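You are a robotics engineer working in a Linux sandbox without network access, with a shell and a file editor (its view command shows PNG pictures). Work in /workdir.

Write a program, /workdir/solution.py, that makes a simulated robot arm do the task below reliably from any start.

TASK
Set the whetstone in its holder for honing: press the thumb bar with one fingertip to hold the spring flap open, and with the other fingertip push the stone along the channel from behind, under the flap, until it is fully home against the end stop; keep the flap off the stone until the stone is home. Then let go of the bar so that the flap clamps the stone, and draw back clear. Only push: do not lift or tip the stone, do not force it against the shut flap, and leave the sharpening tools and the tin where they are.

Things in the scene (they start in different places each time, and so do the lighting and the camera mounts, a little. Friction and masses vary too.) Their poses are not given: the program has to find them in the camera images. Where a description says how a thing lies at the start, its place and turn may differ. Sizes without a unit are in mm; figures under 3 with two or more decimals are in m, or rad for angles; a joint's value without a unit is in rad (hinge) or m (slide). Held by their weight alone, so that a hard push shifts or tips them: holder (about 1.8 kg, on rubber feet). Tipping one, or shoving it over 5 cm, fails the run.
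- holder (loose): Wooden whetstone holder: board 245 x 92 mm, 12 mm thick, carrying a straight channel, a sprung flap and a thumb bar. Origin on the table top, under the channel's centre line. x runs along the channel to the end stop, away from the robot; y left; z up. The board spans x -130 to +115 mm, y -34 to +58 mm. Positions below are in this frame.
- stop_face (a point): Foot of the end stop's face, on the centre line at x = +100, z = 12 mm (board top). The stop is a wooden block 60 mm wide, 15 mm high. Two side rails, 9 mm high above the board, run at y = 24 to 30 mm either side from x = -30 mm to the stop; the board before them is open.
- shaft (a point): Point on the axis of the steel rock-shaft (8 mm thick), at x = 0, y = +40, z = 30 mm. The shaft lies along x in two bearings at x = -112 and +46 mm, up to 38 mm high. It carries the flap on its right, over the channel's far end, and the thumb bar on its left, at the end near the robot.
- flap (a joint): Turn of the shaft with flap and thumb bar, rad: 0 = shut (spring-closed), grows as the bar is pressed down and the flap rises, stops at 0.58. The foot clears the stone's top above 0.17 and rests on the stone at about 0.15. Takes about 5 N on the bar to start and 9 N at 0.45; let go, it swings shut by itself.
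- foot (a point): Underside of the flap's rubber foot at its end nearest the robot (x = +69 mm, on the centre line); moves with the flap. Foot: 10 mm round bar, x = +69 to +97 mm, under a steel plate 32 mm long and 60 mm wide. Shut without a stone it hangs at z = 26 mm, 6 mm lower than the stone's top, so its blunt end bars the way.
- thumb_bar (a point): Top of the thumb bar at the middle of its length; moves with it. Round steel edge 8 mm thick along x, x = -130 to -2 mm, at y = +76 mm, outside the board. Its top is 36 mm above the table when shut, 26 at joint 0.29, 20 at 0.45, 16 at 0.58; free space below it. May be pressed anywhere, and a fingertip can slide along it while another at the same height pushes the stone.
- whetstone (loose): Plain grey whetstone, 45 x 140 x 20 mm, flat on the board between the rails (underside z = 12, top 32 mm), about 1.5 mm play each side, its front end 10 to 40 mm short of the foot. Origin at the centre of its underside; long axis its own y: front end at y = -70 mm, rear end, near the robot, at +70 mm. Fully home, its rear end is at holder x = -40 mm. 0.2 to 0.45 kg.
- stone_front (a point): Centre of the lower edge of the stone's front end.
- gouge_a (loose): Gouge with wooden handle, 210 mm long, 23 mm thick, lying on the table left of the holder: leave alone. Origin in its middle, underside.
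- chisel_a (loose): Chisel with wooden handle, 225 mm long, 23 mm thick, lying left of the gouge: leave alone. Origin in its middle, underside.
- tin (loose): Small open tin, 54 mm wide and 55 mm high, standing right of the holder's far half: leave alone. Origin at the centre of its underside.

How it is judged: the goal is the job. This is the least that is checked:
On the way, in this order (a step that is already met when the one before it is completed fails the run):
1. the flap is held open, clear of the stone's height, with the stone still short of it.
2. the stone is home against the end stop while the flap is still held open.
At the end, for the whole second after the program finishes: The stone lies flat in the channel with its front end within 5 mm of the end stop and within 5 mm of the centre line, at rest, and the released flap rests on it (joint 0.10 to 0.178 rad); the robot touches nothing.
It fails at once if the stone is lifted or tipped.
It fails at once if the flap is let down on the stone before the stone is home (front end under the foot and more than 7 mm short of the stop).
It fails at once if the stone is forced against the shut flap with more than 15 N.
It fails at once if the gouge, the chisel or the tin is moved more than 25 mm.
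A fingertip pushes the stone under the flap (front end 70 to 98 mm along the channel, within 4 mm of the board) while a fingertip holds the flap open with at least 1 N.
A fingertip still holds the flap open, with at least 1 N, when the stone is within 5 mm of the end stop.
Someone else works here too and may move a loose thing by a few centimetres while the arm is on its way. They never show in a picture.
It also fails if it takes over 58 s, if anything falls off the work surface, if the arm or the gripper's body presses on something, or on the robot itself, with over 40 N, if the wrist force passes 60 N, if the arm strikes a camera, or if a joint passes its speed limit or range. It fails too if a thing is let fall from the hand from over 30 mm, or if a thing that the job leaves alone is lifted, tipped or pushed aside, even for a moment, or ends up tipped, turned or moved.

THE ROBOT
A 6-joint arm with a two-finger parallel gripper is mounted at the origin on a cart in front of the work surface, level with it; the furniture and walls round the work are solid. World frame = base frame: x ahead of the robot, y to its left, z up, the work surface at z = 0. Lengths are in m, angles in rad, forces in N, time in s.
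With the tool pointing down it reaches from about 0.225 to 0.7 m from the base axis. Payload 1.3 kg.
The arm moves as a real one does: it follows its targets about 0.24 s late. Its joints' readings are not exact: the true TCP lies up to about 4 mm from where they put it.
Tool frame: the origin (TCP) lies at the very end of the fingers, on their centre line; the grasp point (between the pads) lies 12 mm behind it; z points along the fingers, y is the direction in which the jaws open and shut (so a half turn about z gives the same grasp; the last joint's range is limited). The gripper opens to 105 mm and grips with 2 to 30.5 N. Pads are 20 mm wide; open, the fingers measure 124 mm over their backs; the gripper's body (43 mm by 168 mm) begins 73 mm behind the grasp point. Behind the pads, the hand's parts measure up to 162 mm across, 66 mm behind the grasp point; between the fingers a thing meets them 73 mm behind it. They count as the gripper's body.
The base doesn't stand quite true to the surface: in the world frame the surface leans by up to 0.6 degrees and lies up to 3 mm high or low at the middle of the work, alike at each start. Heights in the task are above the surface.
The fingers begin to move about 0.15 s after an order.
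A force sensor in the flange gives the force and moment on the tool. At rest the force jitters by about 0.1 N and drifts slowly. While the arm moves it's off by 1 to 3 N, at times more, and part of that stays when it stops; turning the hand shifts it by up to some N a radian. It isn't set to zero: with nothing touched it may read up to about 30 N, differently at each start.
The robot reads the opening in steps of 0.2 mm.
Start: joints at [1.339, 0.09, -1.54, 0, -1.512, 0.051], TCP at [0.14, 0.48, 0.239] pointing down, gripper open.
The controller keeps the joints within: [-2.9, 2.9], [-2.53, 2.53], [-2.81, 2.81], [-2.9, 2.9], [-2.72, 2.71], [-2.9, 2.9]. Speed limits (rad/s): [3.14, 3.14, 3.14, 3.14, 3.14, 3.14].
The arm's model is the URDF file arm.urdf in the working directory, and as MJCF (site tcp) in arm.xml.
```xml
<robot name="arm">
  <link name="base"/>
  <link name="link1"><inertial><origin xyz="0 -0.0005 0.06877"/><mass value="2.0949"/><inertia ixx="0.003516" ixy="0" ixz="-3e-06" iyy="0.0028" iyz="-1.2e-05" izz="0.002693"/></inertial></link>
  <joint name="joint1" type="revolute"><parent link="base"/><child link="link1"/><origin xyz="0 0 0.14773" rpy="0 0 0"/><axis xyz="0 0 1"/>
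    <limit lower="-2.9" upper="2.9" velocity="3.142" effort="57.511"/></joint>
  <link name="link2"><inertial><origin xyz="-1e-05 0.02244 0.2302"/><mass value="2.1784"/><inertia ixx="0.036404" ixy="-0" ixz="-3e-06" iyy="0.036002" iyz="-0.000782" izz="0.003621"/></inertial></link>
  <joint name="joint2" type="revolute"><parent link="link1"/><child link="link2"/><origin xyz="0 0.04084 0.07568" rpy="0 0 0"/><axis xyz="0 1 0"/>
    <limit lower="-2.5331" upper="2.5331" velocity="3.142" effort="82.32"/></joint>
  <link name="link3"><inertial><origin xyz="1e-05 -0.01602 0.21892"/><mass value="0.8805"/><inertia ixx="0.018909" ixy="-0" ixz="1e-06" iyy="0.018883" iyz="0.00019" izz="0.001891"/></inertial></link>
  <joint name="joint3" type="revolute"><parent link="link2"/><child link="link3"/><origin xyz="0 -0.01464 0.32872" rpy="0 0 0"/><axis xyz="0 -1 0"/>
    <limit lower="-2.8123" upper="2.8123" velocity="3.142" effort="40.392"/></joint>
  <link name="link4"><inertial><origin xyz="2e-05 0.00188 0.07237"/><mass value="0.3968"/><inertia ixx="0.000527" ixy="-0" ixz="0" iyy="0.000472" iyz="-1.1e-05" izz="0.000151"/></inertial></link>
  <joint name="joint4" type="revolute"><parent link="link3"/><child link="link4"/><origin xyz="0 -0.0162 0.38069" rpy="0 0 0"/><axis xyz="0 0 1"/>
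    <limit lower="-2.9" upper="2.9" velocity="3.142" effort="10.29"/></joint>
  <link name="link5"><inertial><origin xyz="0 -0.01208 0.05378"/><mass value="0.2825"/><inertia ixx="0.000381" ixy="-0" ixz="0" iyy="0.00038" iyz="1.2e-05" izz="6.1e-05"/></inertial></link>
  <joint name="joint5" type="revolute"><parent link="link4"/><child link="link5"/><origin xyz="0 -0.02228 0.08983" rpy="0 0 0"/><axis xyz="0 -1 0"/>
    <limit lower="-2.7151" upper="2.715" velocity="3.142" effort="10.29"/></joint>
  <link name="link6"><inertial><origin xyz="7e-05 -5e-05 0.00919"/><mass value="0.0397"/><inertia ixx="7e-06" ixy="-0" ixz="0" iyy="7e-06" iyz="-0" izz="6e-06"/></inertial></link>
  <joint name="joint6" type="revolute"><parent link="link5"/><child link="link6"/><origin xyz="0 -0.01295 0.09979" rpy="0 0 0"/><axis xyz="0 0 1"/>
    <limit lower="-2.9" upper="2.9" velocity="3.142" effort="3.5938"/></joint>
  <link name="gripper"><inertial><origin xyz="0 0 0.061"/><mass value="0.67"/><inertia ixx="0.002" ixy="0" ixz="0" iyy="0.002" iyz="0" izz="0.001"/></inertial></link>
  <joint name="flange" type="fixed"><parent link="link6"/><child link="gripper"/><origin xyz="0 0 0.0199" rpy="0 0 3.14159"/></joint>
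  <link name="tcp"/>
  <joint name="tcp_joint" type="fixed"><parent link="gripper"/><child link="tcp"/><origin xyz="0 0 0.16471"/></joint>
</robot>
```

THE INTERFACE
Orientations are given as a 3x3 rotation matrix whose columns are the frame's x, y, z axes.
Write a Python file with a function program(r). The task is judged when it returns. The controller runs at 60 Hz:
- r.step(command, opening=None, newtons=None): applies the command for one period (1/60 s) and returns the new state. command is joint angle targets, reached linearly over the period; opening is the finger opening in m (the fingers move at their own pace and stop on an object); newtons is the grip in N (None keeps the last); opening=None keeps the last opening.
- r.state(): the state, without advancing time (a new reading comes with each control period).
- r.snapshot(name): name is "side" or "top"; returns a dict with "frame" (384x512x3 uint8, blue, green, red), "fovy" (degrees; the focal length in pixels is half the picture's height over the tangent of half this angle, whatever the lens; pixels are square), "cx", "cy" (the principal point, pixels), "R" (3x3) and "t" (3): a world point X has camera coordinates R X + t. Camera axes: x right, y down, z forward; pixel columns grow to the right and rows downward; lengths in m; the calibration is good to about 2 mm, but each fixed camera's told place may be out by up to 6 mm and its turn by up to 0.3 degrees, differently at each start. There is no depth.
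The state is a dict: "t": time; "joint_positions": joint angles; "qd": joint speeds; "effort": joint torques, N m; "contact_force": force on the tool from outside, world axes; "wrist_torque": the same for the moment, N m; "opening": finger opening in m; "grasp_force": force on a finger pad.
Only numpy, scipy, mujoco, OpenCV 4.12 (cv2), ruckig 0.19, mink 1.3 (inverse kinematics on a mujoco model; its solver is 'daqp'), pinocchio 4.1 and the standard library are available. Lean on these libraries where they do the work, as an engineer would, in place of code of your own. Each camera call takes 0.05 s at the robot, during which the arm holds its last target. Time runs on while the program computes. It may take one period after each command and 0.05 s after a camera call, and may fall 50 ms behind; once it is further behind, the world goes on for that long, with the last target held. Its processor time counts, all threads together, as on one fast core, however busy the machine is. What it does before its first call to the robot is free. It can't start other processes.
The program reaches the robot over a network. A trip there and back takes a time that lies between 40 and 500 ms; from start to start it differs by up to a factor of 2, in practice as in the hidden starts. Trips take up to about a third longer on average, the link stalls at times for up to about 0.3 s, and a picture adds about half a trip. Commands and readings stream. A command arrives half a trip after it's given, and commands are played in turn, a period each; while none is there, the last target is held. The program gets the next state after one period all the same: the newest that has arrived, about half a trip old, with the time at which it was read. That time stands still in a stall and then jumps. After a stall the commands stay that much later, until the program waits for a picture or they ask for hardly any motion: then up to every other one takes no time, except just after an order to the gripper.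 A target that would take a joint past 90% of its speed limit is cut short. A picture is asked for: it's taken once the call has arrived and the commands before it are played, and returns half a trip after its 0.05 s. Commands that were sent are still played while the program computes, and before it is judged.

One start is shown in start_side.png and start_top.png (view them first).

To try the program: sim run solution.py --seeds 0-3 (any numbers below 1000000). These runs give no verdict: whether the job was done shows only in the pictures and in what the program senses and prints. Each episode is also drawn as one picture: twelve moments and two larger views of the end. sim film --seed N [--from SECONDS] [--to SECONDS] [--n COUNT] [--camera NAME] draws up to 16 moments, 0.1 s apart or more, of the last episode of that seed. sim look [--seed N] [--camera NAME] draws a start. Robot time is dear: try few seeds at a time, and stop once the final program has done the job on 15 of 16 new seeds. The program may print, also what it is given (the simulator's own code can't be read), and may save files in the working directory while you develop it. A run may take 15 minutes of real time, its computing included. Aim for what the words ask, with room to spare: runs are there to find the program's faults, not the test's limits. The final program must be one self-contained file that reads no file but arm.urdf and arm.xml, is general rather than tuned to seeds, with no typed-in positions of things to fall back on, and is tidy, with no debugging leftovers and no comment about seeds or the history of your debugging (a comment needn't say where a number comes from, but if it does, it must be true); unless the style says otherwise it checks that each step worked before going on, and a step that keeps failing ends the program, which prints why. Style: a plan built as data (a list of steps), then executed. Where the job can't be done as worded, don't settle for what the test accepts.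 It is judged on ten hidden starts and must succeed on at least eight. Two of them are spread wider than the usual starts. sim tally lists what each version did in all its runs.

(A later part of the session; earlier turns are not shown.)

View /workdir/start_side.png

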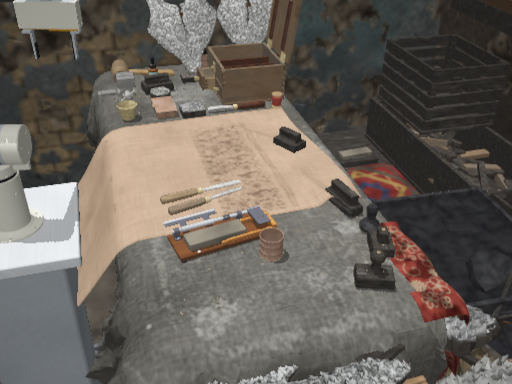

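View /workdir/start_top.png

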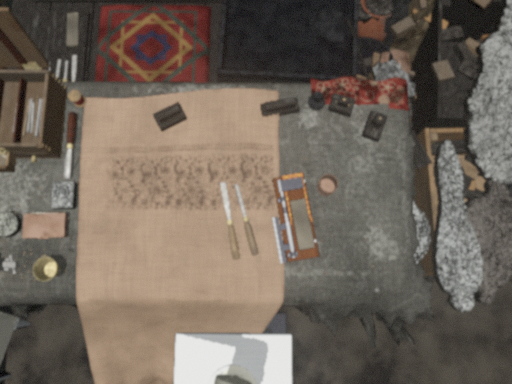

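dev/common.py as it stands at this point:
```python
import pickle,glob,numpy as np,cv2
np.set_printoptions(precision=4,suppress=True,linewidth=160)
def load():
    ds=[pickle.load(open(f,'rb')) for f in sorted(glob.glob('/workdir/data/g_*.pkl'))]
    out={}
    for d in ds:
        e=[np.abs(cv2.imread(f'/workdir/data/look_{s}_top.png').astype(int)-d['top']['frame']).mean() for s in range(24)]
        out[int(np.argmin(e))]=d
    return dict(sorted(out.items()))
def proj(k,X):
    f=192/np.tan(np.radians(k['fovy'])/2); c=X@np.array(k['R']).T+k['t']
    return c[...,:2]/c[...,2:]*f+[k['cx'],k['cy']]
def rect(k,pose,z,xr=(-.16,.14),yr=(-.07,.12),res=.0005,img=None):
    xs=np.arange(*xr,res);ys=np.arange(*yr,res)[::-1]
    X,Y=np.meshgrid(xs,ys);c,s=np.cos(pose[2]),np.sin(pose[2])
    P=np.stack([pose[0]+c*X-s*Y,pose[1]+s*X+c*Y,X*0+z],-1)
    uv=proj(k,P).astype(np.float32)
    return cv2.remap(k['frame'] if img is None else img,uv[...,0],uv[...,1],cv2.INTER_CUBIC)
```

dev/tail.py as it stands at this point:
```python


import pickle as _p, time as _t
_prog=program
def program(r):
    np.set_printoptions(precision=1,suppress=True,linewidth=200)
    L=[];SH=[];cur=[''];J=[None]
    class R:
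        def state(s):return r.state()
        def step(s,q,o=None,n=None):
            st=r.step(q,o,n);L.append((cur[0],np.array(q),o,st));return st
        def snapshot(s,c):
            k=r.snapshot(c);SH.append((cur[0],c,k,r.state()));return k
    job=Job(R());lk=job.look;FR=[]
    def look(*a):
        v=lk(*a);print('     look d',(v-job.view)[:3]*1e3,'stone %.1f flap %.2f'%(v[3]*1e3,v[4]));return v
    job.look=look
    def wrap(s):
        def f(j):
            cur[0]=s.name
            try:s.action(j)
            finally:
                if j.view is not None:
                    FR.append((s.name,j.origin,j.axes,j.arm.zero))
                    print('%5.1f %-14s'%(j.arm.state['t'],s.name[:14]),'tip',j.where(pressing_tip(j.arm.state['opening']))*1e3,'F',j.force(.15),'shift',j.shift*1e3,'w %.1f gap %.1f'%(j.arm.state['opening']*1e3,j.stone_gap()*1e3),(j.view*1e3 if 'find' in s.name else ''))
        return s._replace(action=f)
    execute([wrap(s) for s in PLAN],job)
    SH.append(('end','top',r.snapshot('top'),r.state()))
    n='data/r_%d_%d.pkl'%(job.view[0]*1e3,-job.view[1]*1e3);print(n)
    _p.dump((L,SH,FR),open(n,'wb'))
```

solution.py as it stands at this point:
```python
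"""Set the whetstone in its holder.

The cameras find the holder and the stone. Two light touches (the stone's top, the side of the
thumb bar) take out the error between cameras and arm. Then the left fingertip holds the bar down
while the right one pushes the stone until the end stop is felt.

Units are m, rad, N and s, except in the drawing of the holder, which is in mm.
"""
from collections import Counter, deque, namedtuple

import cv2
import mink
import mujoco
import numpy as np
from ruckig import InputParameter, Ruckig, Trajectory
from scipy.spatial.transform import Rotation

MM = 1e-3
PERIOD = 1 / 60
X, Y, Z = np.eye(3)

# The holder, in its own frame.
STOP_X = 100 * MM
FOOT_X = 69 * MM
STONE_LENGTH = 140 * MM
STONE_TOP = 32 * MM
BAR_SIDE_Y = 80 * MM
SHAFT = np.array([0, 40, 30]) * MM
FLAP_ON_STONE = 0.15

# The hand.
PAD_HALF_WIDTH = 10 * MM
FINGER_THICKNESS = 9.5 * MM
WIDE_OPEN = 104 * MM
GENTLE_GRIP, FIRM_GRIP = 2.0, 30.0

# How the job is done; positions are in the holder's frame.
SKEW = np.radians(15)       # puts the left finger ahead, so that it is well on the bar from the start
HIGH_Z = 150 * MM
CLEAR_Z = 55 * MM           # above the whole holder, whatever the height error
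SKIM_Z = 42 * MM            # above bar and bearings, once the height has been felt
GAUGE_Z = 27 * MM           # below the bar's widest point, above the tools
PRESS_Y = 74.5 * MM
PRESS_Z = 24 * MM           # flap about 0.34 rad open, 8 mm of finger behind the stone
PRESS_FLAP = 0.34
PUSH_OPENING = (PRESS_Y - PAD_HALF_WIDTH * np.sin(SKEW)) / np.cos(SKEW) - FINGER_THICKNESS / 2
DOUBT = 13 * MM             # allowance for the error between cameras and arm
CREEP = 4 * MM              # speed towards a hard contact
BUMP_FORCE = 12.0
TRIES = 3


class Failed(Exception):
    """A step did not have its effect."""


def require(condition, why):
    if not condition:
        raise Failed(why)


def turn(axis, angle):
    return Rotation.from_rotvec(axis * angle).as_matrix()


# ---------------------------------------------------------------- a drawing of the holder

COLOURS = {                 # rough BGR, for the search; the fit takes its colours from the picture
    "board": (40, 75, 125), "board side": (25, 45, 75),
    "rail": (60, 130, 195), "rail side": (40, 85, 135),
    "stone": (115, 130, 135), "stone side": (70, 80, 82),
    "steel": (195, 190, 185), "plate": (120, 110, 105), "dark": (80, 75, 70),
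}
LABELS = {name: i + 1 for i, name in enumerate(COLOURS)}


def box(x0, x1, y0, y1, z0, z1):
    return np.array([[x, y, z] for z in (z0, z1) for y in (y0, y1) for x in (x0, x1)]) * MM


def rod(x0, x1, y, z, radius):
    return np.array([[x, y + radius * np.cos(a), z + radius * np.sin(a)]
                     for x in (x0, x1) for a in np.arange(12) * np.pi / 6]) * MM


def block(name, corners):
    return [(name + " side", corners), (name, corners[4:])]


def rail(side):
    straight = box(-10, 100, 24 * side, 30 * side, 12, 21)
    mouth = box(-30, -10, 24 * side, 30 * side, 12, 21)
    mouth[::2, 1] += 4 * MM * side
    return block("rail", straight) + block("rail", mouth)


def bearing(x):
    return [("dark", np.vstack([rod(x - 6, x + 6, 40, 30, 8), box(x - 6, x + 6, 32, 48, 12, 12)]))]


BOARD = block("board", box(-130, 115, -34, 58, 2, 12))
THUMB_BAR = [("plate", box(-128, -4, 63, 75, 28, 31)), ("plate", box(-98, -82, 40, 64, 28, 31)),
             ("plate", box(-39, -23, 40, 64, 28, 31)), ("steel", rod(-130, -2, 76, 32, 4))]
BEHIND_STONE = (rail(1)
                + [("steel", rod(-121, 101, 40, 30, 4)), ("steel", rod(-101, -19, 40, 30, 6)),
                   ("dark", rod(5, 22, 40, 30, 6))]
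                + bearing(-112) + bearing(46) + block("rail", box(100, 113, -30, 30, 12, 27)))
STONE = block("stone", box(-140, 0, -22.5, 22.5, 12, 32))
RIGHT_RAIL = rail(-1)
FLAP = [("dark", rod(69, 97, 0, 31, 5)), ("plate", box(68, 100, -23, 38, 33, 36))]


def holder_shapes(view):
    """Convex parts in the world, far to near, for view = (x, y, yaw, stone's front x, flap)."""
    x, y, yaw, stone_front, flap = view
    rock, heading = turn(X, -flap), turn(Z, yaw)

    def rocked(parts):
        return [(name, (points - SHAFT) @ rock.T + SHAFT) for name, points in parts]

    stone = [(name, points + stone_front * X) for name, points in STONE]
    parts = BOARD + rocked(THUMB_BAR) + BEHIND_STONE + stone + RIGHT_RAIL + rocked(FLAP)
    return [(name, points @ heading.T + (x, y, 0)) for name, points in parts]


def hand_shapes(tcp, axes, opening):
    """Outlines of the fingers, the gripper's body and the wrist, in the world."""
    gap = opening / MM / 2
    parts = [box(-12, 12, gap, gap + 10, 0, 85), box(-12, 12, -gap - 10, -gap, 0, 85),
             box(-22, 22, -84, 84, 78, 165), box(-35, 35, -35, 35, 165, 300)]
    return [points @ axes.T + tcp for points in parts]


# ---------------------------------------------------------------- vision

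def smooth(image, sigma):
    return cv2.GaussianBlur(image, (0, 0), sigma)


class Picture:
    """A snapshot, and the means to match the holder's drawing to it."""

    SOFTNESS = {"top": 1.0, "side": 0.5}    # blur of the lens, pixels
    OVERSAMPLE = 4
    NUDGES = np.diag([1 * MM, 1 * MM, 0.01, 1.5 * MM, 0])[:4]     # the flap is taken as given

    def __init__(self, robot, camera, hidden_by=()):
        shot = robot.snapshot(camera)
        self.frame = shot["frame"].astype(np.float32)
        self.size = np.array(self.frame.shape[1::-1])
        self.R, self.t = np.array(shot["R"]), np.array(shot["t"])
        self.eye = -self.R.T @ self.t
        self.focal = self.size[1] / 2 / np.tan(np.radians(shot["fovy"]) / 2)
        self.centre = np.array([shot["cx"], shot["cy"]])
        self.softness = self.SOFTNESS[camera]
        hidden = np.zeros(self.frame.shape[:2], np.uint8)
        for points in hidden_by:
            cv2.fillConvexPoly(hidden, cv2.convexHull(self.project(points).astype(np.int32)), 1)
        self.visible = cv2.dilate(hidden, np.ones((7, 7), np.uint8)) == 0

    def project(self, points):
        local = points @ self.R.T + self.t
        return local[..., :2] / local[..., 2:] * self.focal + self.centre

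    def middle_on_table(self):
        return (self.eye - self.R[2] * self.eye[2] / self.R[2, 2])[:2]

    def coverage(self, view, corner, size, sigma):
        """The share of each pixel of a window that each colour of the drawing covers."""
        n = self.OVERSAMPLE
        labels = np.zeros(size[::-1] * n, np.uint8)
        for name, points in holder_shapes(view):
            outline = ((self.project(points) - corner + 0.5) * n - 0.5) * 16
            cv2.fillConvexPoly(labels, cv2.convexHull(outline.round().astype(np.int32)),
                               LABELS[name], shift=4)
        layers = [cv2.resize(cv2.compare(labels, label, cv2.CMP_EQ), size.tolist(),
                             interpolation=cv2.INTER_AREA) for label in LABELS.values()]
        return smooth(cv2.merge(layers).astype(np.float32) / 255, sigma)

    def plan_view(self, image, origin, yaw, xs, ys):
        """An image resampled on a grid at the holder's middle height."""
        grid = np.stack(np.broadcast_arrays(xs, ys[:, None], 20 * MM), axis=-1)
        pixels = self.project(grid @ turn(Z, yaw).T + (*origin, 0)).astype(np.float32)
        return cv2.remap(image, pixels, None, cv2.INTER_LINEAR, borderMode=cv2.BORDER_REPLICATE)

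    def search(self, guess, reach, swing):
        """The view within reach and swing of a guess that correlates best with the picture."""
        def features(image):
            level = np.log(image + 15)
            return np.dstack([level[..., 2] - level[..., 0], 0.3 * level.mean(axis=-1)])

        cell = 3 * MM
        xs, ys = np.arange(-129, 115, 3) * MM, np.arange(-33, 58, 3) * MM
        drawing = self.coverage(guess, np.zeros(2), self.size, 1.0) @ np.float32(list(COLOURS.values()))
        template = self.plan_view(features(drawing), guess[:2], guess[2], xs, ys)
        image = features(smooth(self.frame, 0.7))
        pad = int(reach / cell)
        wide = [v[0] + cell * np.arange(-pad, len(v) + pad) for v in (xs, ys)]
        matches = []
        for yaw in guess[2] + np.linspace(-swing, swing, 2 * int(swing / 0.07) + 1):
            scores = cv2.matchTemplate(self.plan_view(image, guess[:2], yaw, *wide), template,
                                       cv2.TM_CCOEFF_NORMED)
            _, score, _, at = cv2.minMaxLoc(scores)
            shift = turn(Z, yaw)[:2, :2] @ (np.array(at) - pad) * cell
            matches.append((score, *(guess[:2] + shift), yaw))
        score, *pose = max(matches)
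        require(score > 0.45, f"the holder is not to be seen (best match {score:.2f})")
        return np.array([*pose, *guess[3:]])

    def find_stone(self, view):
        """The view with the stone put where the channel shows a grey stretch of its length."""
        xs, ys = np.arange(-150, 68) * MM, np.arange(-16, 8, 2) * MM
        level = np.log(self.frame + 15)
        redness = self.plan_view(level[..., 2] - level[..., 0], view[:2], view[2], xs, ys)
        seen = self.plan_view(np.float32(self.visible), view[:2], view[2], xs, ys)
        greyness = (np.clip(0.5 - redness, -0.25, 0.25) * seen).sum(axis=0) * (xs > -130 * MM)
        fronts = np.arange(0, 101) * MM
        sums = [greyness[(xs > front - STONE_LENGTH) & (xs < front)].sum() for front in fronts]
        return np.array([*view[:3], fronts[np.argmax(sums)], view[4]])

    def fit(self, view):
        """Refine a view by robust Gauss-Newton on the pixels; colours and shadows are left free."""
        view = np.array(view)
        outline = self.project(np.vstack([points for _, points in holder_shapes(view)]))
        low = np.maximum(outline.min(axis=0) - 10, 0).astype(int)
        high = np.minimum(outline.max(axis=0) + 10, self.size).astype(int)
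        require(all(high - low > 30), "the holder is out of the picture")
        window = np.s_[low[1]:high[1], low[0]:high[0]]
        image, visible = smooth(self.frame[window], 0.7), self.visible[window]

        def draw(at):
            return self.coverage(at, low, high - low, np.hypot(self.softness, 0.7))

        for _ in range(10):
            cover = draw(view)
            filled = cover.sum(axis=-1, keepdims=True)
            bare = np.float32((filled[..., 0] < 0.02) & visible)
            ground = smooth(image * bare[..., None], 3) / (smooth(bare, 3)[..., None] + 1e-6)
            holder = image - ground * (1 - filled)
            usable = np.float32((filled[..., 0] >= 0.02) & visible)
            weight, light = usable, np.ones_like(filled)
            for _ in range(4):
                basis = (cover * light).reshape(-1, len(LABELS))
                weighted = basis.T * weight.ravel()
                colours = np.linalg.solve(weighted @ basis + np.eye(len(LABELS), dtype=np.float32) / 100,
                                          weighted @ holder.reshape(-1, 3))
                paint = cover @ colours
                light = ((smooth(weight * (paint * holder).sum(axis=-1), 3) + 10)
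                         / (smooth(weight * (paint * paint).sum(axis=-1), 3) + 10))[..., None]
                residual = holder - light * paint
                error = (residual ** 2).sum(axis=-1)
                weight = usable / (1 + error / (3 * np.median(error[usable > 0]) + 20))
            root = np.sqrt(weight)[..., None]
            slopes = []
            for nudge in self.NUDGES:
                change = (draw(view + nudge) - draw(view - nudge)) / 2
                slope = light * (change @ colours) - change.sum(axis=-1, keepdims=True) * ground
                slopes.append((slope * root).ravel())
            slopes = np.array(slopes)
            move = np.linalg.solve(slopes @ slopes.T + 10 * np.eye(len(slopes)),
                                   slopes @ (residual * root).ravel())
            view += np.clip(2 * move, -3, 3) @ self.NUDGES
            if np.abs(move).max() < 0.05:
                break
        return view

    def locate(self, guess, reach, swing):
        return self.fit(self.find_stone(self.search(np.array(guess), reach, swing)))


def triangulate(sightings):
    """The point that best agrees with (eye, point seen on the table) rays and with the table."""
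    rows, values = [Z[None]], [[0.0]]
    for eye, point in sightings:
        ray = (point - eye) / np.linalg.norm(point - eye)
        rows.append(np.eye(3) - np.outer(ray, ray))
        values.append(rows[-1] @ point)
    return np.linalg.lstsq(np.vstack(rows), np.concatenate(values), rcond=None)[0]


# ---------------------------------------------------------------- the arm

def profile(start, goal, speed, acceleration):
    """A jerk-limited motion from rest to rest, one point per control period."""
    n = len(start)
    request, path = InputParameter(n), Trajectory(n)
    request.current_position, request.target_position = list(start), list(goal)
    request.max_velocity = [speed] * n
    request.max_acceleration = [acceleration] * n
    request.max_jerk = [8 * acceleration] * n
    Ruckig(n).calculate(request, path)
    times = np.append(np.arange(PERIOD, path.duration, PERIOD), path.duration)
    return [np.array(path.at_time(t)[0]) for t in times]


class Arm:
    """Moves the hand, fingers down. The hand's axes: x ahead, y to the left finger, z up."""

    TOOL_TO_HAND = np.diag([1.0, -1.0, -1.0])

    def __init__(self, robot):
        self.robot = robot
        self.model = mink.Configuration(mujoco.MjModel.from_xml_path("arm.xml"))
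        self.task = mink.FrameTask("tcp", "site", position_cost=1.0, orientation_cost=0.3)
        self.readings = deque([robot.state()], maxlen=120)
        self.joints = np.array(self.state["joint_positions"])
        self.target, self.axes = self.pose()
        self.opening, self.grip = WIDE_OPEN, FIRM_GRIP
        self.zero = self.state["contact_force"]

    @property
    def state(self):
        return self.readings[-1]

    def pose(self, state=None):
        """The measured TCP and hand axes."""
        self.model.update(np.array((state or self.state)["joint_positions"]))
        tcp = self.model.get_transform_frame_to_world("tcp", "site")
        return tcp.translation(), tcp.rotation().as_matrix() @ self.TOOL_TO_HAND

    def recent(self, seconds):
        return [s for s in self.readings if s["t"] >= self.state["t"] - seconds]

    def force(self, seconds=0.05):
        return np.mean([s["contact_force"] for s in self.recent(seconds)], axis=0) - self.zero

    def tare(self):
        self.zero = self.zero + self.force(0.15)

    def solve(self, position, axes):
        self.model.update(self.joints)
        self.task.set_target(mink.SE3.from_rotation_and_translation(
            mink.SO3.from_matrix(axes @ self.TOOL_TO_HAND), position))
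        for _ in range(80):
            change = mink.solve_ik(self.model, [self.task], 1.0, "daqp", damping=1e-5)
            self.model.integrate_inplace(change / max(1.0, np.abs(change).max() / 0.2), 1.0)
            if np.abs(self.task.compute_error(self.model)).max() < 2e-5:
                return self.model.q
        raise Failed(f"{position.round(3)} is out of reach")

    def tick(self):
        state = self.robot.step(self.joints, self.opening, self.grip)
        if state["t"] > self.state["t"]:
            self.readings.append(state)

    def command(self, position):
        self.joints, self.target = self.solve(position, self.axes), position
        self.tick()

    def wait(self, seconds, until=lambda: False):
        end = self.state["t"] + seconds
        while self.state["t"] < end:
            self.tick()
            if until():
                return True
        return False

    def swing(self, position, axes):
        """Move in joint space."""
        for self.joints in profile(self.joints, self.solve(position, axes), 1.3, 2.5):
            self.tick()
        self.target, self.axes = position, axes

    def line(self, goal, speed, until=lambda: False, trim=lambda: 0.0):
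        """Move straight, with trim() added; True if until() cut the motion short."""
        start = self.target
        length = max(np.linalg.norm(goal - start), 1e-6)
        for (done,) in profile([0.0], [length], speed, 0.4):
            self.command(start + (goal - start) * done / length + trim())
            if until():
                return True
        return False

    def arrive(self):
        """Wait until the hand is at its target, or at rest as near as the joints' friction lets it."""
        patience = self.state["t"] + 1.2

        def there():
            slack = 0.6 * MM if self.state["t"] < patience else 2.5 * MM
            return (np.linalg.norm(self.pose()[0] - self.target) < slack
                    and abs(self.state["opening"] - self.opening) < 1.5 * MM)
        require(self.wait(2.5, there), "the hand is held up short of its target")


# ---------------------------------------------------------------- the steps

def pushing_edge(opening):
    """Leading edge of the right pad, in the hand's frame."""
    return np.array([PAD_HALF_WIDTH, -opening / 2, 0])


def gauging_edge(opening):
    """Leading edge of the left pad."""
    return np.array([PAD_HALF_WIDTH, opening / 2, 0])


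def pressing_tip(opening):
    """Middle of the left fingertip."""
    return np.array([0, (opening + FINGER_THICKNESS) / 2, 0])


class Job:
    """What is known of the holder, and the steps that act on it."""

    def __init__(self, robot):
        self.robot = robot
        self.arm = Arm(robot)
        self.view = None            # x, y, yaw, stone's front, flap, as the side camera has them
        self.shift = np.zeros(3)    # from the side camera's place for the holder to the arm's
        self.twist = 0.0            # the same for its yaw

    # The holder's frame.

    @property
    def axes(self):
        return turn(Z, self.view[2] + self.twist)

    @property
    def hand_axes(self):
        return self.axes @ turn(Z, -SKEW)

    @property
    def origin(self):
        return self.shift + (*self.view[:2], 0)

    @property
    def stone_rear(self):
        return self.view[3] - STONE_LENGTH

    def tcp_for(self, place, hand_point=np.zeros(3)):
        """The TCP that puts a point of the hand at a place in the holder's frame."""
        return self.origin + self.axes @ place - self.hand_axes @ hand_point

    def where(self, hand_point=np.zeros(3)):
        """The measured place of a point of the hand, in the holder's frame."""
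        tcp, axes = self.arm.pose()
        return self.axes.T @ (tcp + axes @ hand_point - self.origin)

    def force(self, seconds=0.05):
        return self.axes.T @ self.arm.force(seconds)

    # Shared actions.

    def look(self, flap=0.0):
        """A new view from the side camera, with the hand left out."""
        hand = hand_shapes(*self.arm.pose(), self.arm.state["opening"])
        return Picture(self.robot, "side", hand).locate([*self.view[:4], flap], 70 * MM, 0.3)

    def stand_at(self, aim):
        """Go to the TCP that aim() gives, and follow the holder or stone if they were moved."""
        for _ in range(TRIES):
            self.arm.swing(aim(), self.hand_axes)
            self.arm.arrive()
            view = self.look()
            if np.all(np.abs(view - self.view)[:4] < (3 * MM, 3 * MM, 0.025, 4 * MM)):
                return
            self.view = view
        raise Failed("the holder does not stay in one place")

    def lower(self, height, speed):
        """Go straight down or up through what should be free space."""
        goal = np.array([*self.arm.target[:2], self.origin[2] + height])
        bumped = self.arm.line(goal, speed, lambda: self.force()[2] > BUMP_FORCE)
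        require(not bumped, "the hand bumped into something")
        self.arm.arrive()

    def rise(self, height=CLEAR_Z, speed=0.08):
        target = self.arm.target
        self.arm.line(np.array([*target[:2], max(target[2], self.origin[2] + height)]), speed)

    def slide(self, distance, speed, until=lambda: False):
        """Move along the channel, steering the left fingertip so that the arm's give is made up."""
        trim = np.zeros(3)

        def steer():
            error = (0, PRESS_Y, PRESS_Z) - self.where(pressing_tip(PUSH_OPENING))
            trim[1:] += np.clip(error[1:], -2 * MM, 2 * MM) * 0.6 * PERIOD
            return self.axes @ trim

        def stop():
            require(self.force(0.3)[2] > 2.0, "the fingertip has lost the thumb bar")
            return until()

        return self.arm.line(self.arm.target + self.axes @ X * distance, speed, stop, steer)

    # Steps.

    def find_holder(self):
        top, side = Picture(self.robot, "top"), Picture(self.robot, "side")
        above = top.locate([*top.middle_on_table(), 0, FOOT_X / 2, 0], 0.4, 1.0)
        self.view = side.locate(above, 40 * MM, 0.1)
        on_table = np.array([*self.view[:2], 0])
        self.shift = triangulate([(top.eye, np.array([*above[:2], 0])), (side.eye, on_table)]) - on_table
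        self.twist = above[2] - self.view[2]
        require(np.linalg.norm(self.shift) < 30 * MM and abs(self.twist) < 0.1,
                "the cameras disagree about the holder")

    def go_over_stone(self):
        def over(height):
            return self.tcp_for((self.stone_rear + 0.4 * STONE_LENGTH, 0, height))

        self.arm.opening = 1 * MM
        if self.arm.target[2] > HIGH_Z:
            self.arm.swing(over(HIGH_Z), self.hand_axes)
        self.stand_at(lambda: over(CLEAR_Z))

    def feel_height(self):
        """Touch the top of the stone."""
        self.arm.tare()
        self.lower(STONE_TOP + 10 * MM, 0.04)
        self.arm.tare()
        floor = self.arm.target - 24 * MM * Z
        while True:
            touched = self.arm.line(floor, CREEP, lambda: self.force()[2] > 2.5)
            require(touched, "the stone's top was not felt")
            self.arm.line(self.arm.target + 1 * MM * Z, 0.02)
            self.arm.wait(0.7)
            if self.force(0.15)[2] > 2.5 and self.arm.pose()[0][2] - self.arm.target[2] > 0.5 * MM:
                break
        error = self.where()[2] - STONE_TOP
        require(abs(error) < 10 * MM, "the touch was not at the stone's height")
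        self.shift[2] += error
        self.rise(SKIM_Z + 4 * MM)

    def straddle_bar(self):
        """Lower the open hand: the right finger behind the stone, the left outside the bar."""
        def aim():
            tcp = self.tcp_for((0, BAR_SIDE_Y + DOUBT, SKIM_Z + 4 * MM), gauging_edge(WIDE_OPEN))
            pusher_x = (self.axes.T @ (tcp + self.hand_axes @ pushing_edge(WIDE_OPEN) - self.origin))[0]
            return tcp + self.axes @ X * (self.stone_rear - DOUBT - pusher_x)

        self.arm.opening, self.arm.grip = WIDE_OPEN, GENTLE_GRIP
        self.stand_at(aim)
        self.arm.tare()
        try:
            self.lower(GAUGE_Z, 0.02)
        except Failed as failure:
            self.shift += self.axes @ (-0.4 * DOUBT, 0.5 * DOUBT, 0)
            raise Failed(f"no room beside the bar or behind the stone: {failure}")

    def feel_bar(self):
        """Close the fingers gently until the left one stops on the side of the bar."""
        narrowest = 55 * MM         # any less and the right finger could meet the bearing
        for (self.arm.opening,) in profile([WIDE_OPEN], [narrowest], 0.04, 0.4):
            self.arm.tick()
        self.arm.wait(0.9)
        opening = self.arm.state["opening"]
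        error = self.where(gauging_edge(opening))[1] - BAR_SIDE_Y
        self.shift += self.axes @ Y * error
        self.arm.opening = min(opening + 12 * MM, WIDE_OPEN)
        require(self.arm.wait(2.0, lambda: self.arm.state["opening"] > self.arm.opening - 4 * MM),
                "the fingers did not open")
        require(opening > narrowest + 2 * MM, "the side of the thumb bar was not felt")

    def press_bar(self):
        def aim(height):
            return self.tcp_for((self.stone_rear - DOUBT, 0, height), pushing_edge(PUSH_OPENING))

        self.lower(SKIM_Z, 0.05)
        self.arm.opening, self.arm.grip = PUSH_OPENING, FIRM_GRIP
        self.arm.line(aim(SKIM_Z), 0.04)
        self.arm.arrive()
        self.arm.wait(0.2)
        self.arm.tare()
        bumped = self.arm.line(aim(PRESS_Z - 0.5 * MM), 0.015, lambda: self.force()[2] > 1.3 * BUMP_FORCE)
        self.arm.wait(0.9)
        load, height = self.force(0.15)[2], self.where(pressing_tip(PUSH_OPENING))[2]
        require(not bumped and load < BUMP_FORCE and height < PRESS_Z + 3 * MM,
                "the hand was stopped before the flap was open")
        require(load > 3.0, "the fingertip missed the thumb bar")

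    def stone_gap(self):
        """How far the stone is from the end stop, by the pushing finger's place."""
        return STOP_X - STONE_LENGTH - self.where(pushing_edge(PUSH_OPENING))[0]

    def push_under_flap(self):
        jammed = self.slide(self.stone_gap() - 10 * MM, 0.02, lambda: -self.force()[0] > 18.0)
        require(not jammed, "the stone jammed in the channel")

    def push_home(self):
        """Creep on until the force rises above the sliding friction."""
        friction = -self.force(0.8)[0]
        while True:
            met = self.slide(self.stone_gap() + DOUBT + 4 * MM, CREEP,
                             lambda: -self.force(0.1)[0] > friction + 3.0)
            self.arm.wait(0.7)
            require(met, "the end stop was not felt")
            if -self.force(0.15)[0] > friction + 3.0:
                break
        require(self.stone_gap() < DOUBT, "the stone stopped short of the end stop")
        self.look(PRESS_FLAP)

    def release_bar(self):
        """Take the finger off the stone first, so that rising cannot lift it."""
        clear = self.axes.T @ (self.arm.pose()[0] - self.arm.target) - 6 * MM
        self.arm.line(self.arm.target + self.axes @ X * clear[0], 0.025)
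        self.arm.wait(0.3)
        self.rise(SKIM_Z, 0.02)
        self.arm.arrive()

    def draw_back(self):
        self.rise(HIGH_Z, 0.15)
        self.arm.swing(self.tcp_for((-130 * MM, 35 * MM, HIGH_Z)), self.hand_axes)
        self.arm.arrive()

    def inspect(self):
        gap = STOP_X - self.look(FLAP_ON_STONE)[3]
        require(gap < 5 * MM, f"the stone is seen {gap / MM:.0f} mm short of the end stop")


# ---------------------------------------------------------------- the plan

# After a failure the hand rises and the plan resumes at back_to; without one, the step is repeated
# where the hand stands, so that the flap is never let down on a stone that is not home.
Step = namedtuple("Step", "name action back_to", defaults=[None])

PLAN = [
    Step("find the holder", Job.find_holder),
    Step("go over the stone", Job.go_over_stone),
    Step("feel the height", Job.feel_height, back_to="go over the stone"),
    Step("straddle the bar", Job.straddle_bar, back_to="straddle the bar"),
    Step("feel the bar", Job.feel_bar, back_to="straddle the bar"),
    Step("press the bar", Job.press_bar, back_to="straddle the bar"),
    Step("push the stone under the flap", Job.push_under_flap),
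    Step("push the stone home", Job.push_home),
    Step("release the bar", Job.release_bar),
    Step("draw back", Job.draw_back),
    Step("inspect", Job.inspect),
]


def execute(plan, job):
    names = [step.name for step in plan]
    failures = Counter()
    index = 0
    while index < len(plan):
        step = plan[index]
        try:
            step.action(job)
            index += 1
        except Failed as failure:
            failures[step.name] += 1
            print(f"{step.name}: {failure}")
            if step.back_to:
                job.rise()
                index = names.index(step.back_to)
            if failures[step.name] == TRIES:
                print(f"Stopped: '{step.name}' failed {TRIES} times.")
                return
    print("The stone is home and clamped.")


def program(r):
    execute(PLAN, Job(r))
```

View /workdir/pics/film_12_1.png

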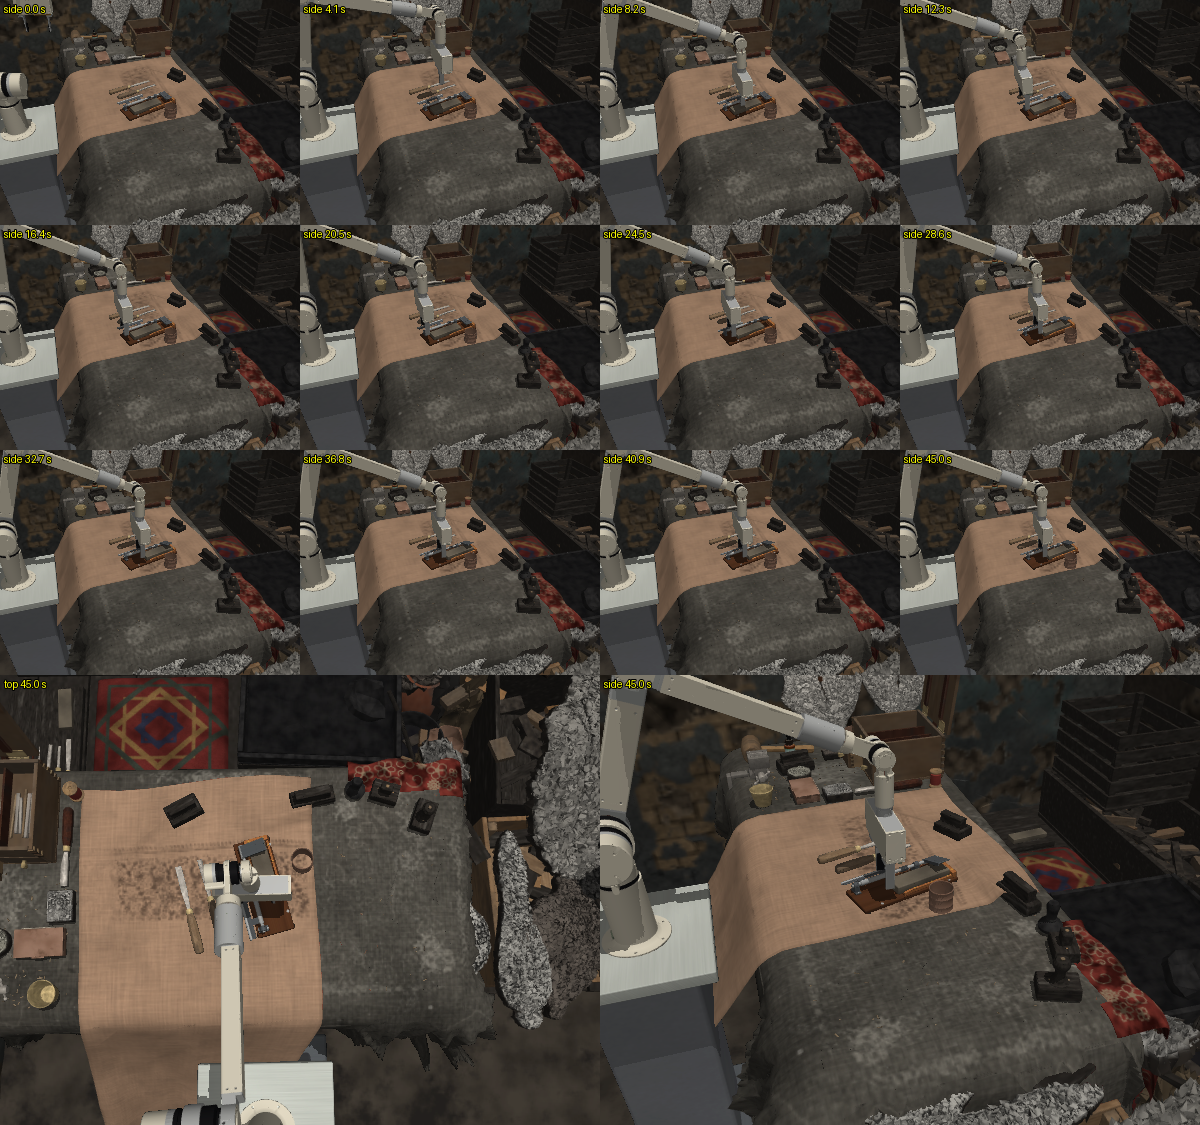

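```bash
cd /workdir; python3 - <<'E'
s=open('solution.py').read()
def rep(a,b):
    global s
    assert s.count(a)==1,a
    s=s.replace(a,b)
def between(a,b,new):
    global s
    i=s.index(a);j=s.index(b,i);s=s[:i]+new+s[j:]
between('The cameras find','\nUnits are','''The cameras find the holder and the stone. Two light touches (the stone's top, the side of the
thumb bar) take out the error between cameras and arm. The left fingertip then holds the bar down,
and the hand turns about it so that the right finger pushes the stone until the end stop is felt.
The left fingertip stays put because its drag along the bar is nearly enough to slide the holder.
''')
rep("SKEW = np.radians(15)       # puts the left finger ahead, so that it is well on the bar from the start",
    "GAUGE_SKEW = np.radians(15)     # the left finger ahead, so that it is well beside the bar")
between('PUSH_OPENING =','DOUBT =','')
rep("BUMP_FORCE = 12.0\n","BUMP_FORCE = 12.0\nJAM_FORCE = 7.0             # more than it takes to slide the stone\n")
# arm
rep('''        self.zero = self.state["contact_force"]
''','''        self.zero = np.zeros(6)
''')
between('    def force(self, seconds=0.05):\n        return np.mean','    def solve','''    def wrench(self, seconds):
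        """The mean force and moment on the tool since a moment ago, less the tare."""
        return np.mean([[*s["contact_force"], *s["wrist_torque"]] for s in self.readings
                        if s["t"] >= self.state["t"] - seconds], axis=0) - self.zero

    def tare(self):
        self.zero = self.zero + self.wrench(0.15)

''')
between('    def recent(','    def wrench','')
rep('''    def pose(self, state=None):''','    def pose(self):')
rep('(state or self.state)["joint_positions"]','self.state["joint_positions"]')
rep('''    def command(self, position):
        self.joints, self.target = self.solve(position, self.axes), position
''','''    def command(self, position, axes):
        self.joints, self.target, self.axes = self.solve(position, axes), position, axes
''')
rep(''', trim=lambda: 0.0):
        """Move straight, with trim() added; True''','''):
        """Move straight; True''')
rep("done / length + trim())","done / length, self.axes)")
between('def pushing_edge','class Job','''def pushing_edge(opening):
    """Leading edge of the right pad, in the hand's frame."""
    return np.array([PAD_HALF_WIDTH, -opening / 2, 0])


def gauging_edge(opening):
    """Leading edge of the left pad."""
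    return np.array([PAD_HALF_WIDTH, opening / 2, 0])


def pressing_tip(opening):
    """Middle of the left fingertip."""
    return np.array([0, (opening + FINGER_THICKNESS) / 2, 0])


def stance(lead):
    """The hand's skew and opening that, with the left fingertip on the bar, put the right finger
    on the channel's centre line with its front `lead` further along than that fingertip."""
    skews = np.linspace(0.9, -0.72, 200)
    spans = (PRESS_Y - PAD_HALF_WIDTH * np.sin(skews)) / np.cos(skews)
    leads = (PAD_HALF_WIDTH * np.cos(skews) - spans * np.sin(skews)
             + FINGER_THICKNESS / 2 * np.abs(np.sin(skews)))
    return np.interp(lead, leads, skews), np.interp(lead, leads, spans) - FINGER_THICKNESS


''')
rep('''        self.twist = 0.0            # the same for its yaw
''','''        self.twist = 0.0            # the same for its yaw
        self.pivot = None           # where the left fingertip presses the bar
        self.pusher_x = None        # where the right finger's front has been sent
        self.trim = np.zeros(3)     # makes up for the arm's give under load
''')
between('    @property\n    def hand_axes','    @property\n    def origin','')
between('    def tcp_for','    def where','''    def hand_pose(self, place, hand_point=np.zeros(3), skew=GAUGE_SKEW):
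        """The TCP and hand axes that put a point of the hand at a place in the holder's frame."""
        axes = self.axes @ turn(Z, -skew)
        return self.origin + self.axes @ place - axes @ hand_point, axes

''')
between('    def force(self, seconds=0.05):\n        return self.axes','    # Shared','''    def fingertip(self):
        return self.where(pressing_tip(self.arm.state["opening"]))

    def load(self, seconds=0.05):
        """The upward force on the hand."""
        return self.arm.wrench(seconds)[2]

    def resistance(self, seconds=0.05):
        """The stone's force on the right finger, from the moment about the left fingertip."""
        force, moment = np.split(self.arm.wrench(seconds), 2)
        lever = self.arm.axes @ pressing_tip(self.arm.state["opening"])
        return (np.cross(lever, force) - moment)[2] / PRESS_Y

''')
rep("Go to the TCP that","Go to the pose that")
rep("self.arm.swing(aim(), self.hand_axes)","self.arm.swing(*aim())")
s=s.replace("self.force()[2]","self.load()").replace("self.force(0.15)[2]","self.load(0.15)")
rep('''        self.arm.line(np.array([*target[:2], max(target[2], self.origin[2] + height)]), speed)
''','''        if target[2] < self.origin[2] + height - 0.1 * MM:
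            self.arm.line(np.array([*target[:2], self.origin[2] + height]), speed)
''')
rep("def rise(self, height=CLEAR_Z, speed=0.08)","def rise(self, height, speed=0.08)")
between('    def slide(','    # Steps.','''    def sweep(self, goal_x, speed, until=lambda: False):
        """Turn about the left fingertip, moving the right finger along the channel to goal_x;
        True if until() cut the motion short."""
        for (self.pusher_x,) in profile([self.pusher_x], [goal_x], speed, 0.1):
            skew, self.arm.opening = stance(self.pusher_x - self.pivot[0])
            self.trim += np.clip(self.pivot - self.fingertip(), -2 * MM, 2 * MM) * (0, 0.5, 0.5) * PERIOD
            self.arm.command(*self.hand_pose(self.pivot + self.trim, pressing_tip(self.arm.opening), skew))
            if until():
                return True
        return False

''')
rep("return self.tcp_for((self.stone_rear + 0.4","return self.hand_pose((self.stone_rear + 0.4")
rep('''        self.arm.opening = 1 * MM
''','''        self.rise(CLEAR_Z)
        self.arm.opening = 1 * MM
''')
rep("self.arm.swing(over(HIGH_Z), self.hand_axes)","self.arm.swing(*over(HIGH_Z))")
rep('''        self.shift[2] += error
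        self.rise(SKIM_Z + 4 * MM)
''','''        self.shift[2] += error
''')
between('            tcp = self.tcp_for((0, BAR','        self.stand_at(aim)','''            ahead = WIDE_OPEN * np.sin(GAUGE_SKEW)
            return self.hand_pose((self.stone_rear - DOUBT + ahead, BAR_SIDE_Y + DOUBT, SKIM_Z),
                                  gauging_edge(WIDE_OPEN))

        self.rise(SKIM_Z)
        self.arm.opening, self.arm.grip = WIDE_OPEN, GENTLE_GRIP
''')
between('def pushing_edge','def gauging_edge','')
rep('"""Leading edge of the left pad."""','"""Leading edge of the left pad, in the hand\'s frame."""')
rep("SKIM_Z = 42","SKIM_Z = 45")
rep("STONE_TOP = 32","HOME_REAR_X = STOP_X - STONE_LENGTH\nSTONE_TOP = 32")
between('    def press_bar','    def inspect','''    def press_bar(self):
        """Come down with the left fingertip on the bar, level with the middle of the push."""
        self.pusher_x = self.stone_rear - DOUBT
        self.pivot = np.array([(self.pusher_x + HOME_REAR_X) / 2 - PAD_HALF_WIDTH, PRESS_Y, PRESS_Z])
        self.trim = -1.5 * MM * Z
        skew, opening = stance(self.pusher_x - self.pivot[0])
        pressed, axes = self.hand_pose(self.pivot + self.trim, pressing_tip(opening), skew)
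        self.rise(SKIM_Z)
        self.arm.wait(0.3)
        self.arm.opening = opening
        self.arm.swing(np.array([*pressed[:2], self.arm.target[2]]), axes)
        self.arm.arrive()
        self.arm.grip = FIRM_GRIP
        self.arm.tare()
        bumped = self.arm.line(pressed, 0.018, lambda: self.load() > BUMP_FORCE + 3)
        self.arm.wait(0.6)
        opened = self.arm.wait(1.0, lambda: self.fingertip()[2] < PRESS_Z + 2.5 * MM)
        require(opened and not bumped, "the hand was stopped before the flap was open")

    def bar_held(self):
        return self.load(0.3) > 2.5

    def check_hold(self):
        require(self.bar_held(), "the fingertip is not on the thumb bar")

    def push_stone(self):
        """Push most of the way, then creep until the force rises above the stone's friction."""
        def stopped_at(limit):
            return lambda: self.resistance(0.1) > limit or not self.bar_held()

        met = self.sweep(HOME_REAR_X - 10 * MM, 0.02, stopped_at(JAM_FORCE))
        if not met:
            limit = min(self.resistance(0.6) + 3.0, JAM_FORCE)
            met = self.sweep(HOME_REAR_X + DOUBT, CREEP, stopped_at(limit))
        self.arm.wait(0.6)
        self.check_hold()
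        require(met, "the end stop was not felt")

    def see_stone_home(self, flap=PRESS_FLAP):
        gap = STOP_X - self.look(flap)[3]
        require(gap < 5 * MM, f"the stone is seen {gap / MM:.0f} mm short of the end stop")

    def release_bar(self):
        """Take the finger off the stone first, so that rising cannot lift it."""
        self.sweep(self.pusher_x - 10 * MM, 0.025)
        self.arm.wait(0.3)
        self.rise(SKIM_Z, 0.02)
        self.arm.arrive()

    def draw_back(self):
        self.rise(HIGH_Z, 0.15)
        self.arm.swing(*self.hand_pose((-130 * MM, 35 * MM, HIGH_Z)))
        self.arm.arrive()

''')
between('    def inspect','\n\n# -----','''    def inspect(self):
        self.see_stone_home(FLAP_ON_STONE)
''')
between('# After a failure','Step = ','# A step that fails is repeated, or the plan resumes at its back_to.\n')
rep('Job.straddle_bar, back_to="straddle the bar")','Job.straddle_bar)')
between('    Step("push the stone under','    Step("release','''    Step("check the hold", Job.check_hold, back_to="straddle the bar"),
    Step("push the stone home", Job.push_stone, back_to="check the hold"),
    Step("see that it is home", Job.see_stone_home, back_to="check the hold"),
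''')
rep('''            if step.back_to:
                job.rise()
                index = names.index(step.back_to)
''','''            index = names.index(step.back_to or step.name)
''')
open('solution.py','w').write(s)
t=open('dev/tail.py').read()
t=t.replace("j.force(.15)","j.axes.T@j.arm.wrench(.15)[:3]").replace("gap %.1f'","px %.1f res %.1f'").replace("j.stone_gap()*1e3","(j.pusher_x or 0)*1e3,j.resistance(.15)")
t=t.replace("L.append((cur[0],np.array(q),o,st))","L.append((cur[0],np.array(q),o,dict(st,px=job.pusher_x or 0,res=job.resistance(),tip=job.fingertip())))")
open('dev/tail.py','w').write(t)
E
cat > dev/show.py <<'E'
from common import *
import sys
np.set_printoptions(precision=1)
L,SH,FR=pickle.load(open(sys.argv[1],'rb'));names=sys.argv[2].split(',');st=int(sys.argv[3])
_,o,A,z=FR[-1]
for n,q,op,s in L[::st]:
    if n.split()[0] in names:
        print('%-5s %.2f px %.1f'%(n[:5],s['t'],s['px']*1e3),s['tip']*1e3,'F',A.T@(s['contact_force']-z[:3]),'w %.1f g %.1f res %.1f'%(s['opening']*1e3,s['grasp_force'],s['res']))
E
cat solution.py dev/tail.py > logged.py; sim run logged.py --seeds 0-1
```

```text
seed 0: ran (34.76 s, 3.77 s of it while the program computed)
  peaks (forces smoothed over 0.04 s; joint_speed as a share of its limit): {'wrist_N': 14.54, 'joint_speed': 0.41}
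  printed:
      0.0 find the holde tip [-625.8  447.8  236.7] F [  3.1  17.2 -26. ] shift [ 2.9 -1.3  0.5] w 105.2 px 0.0 res -11.0 [ 548.2 -114.9 -321.7   54.2    0. ]
         look d [ 0.   0.5 -5.7] stone 54.4 flap 0.00
      5.2 go over the st tip [-28.2   5.2  55.5] F [ 14.    5.2 -25.7] shift [ 2.9 -1.3  0.5] w 1.0 px 0.0 res 0.4 
     10.2 feel the heigh tip [-27.6   5.2  32. ] F [-2.5 -0.5  7.3] shift [ 2.9 -1.3  3.9] w 1.0 px 0.0 res 0.2 
         look d [ 0.  -0.7 12.3] stone 51.9 flap 0.00
     14.6 straddle the b tip [-80.4 100.1  27.6] F [-0.4  0.3  0.6] shift [ 2.9 -1.3  3.9] w 103.9 px 0.0 res 0.3 
     17.3 feel the bar   tip [-83.6  91.   26.9] F [ 0.4  2.3 -0.2] shift [ 2.3 -3.5  3.9] w 78.1 px 0.0 res 0.0 
     21.6 press the bar  tip [-79.1  74.6  24.5] F [-5.2 -1.3  8.7] shift [ 2.3 -3.5  3.9] w 67.2 px -98.8 res 0.1 
     21.6 check the hold tip [-79.1  74.6  24.5] F [-5.2 -1.3  8.7] shift [ 2.3 -3.5  3.9] w 67.2 px -98.8 res 0.1 
     29.0 push the stone tip [-80.1  74.5  23.9] F [-7.3  9.1 12.2] shift [ 2.3 -3.5  3.9] w 75.9 px -34.4 res 13.6 
         look d [ 0.5 -1.1  8.9] stone 92.8 flap 0.34
     29.0 see that it is tip [-80.1  74.5  23.9] F [-7.3  9.1 12.2] shift [ 2.3 -3.5  3.9] w 75.9 px -34.4 res 13.6 
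    see that it is home: the stone is seen 7 mm short of the end stop
     29.0 check the hold tip [-80.1  74.5  23.9] F [-7.3  9.1 12.2] shift [ 2.3 -3.5  3.9] w 75.9 px -34.4 res 13.6 
     30.5 push the stone tip [-80.3  74.4  23.9] F [-8.1  9.3 12.8] shift [ 2.3 -3.5  3.9] w 75.9 px -34.4 res 14.6 
         look d [ 0.5 -1.1  9.1] stone 92.9 flap 0.34
     30.5 see that it is tip [-80.3  74.4  23.9] F [-8.1  9.3 12.8] shift [ 2.3 -3.5  3.9] w 75.9 px -34.4 res 14.6 
    see that it is home: the stone is seen 7 mm short of the end stop
     30.5 check the hold tip [-80.3  74.4  23.9] F [-8.1  9.3 12.8] shift [ 2.3 -3.5  3.9] w 75.9 px -34.4 res 14.6 
     32.0 push the stone tip [-80.3  74.4  23.9] F [-7.8  9.1 12.8] shift [ 2.3 -3.5  3.9] w 75.9 px -34.4 res 14.5 
         look d [ 0.4 -1.1 10.6] stone 81.6 flap 0.34
     32.0 see that it is tip [-80.3  74.4  23.9] F [-7.8  9.1 12.8] shift [ 2.3 -3.5  3.9] w 75.9 px -34.4 res 14.5 
    see that it is home: the stone is seen 18 mm short of the end stop
    Stopped: 'see that it is home' failed 3 times.
    data/r_548_114.pkl
seed 1: ran (34.1 s, 5.02 s of it while the program computed)
  peaks (forces smoothed over 0.04 s; joint_speed as a share of its limit): {'wrist_N': 12.86, 'joint_speed': 0.41}
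  printed:
      0.0 find the holde tip [-334.9  614.3  239.4] F [ -1.6 -14.8  -6.7] shift [-2.6  7.5 -2.2] w 105.2 px 0.0 res 12.5 [572.3 -15.8 240.   43.    0. ]
         look d [0.2 0.  1.3] stone 42.0 flap 0.00
      5.1 go over the st tip [-39.4   5.   55.5] F [ -9.4 -12.6  -6. ] shift [-2.6  7.5 -2.2] w 1.0 px 0.0 res 3.9 
      9.6 feel the heigh tip [-39.1   4.9  32. ] F [-3.2  0.9  6.8] shift [-2.6  7.5  3.8] w 1.0 px 0.0 res 0.2 
         look d [0.9 0.1 9.3] stone 41.0 flap 0.00
     13.9 straddle the b tip [-91.6 100.1  27.5] F [-0.1  0.5  0.1] shift [-2.6  7.5  3.8] w 103.9 px 0.0 res 0.1 
     16.6 feel the bar   tip [-95.6  91.   27. ] F [0.1 1.7 0.1] shift [-1.1  2.   3.8] w 70.4 px 0.0 res 0.1 
     20.8 press the bar  tip [-84.1  74.4  24.7] F [-4.2  0.3  8.4] shift [-1.1  2.   3.8] w 69.2 px -110.0 res 0.1 
     20.8 check the hold tip [-84.1  74.4  24.7] F [-4.2  0.3  8.4] shift [-1.1  2.   3.8] w 69.2 px -110.0 res 0.1 
     28.4 push the stone tip [-85.6  74.3  24. ] F [-0.2 -5.4 11.4] shift [-1.1  2.   3.8] w 78.1 px -35.5 res 12.1 
         look d [30.9  7.   1.2] stone 74.2 flap 0.34
     28.4 see that it is tip [-85.6  74.3  24. ] F [-0.2 -5.4 11.4] shift [-1.1  2.   3.8] w 78.1 px -35.5 res 12.1 
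    see that it is home: the stone is seen 26 mm short of the end stop
     28.4 check the hold tip [-85.6  74.3  24. ] F [-0.2 -5.4 11.4] shift [-1.1  2.   3.8] w 78.1 px -35.5 res 12.1 
     30.0 push the stone tip [-85.7  74.3  24. ] F [-0.6 -5.2 11.5] shift [-1.1  2.   3.8] w 78.1 px -35.5 res 12.5 
         look d [31.2  7.1  1.2] stone 74.3 flap 0.34
     30.0 see that it is tip [-85.7  74.3  24. ] F [-0.6 -5.2 11.5] shift [-1.1  2.   3.8] w 78.1 px -35.5 res 12.5 
    see that it is home: the stone is seen 26 mm short of the end stop
     30.0 check the hold tip [-85.7  74.3  24. ] F [-0.6 -5.2 11.5] shift [-1.1  2.   3.8] w 78.1 px -35.5 res 12.5 
     31.6 push the stone tip [-85.7  74.3  24. ] F [-0.5 -5.2 11.7] shift [-1.1  2.   3.8] w 78.1 px -35.5 res 12.4 
         look d [30.9  7.1  1.5] stone 74.4 flap 0.34
     31.6 see that it is tip [-85.7  74.3  24. ] F [-0.5 -5.2 11.7] shift [-1.1  2.   3.8] w 78.1 px -35.5 res 12.4 
    see that it is home: the stone is seen 26 mm short of the end stop
    Stopped: 'see that it is home' failed 3 times.
    data/r_572_15.pkl
seed 0 drawn, picture: /workdir/pics/film_14_0.png
seed 1 drawn, picture: /workdir/pics/film_14_1.png
2 run
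```

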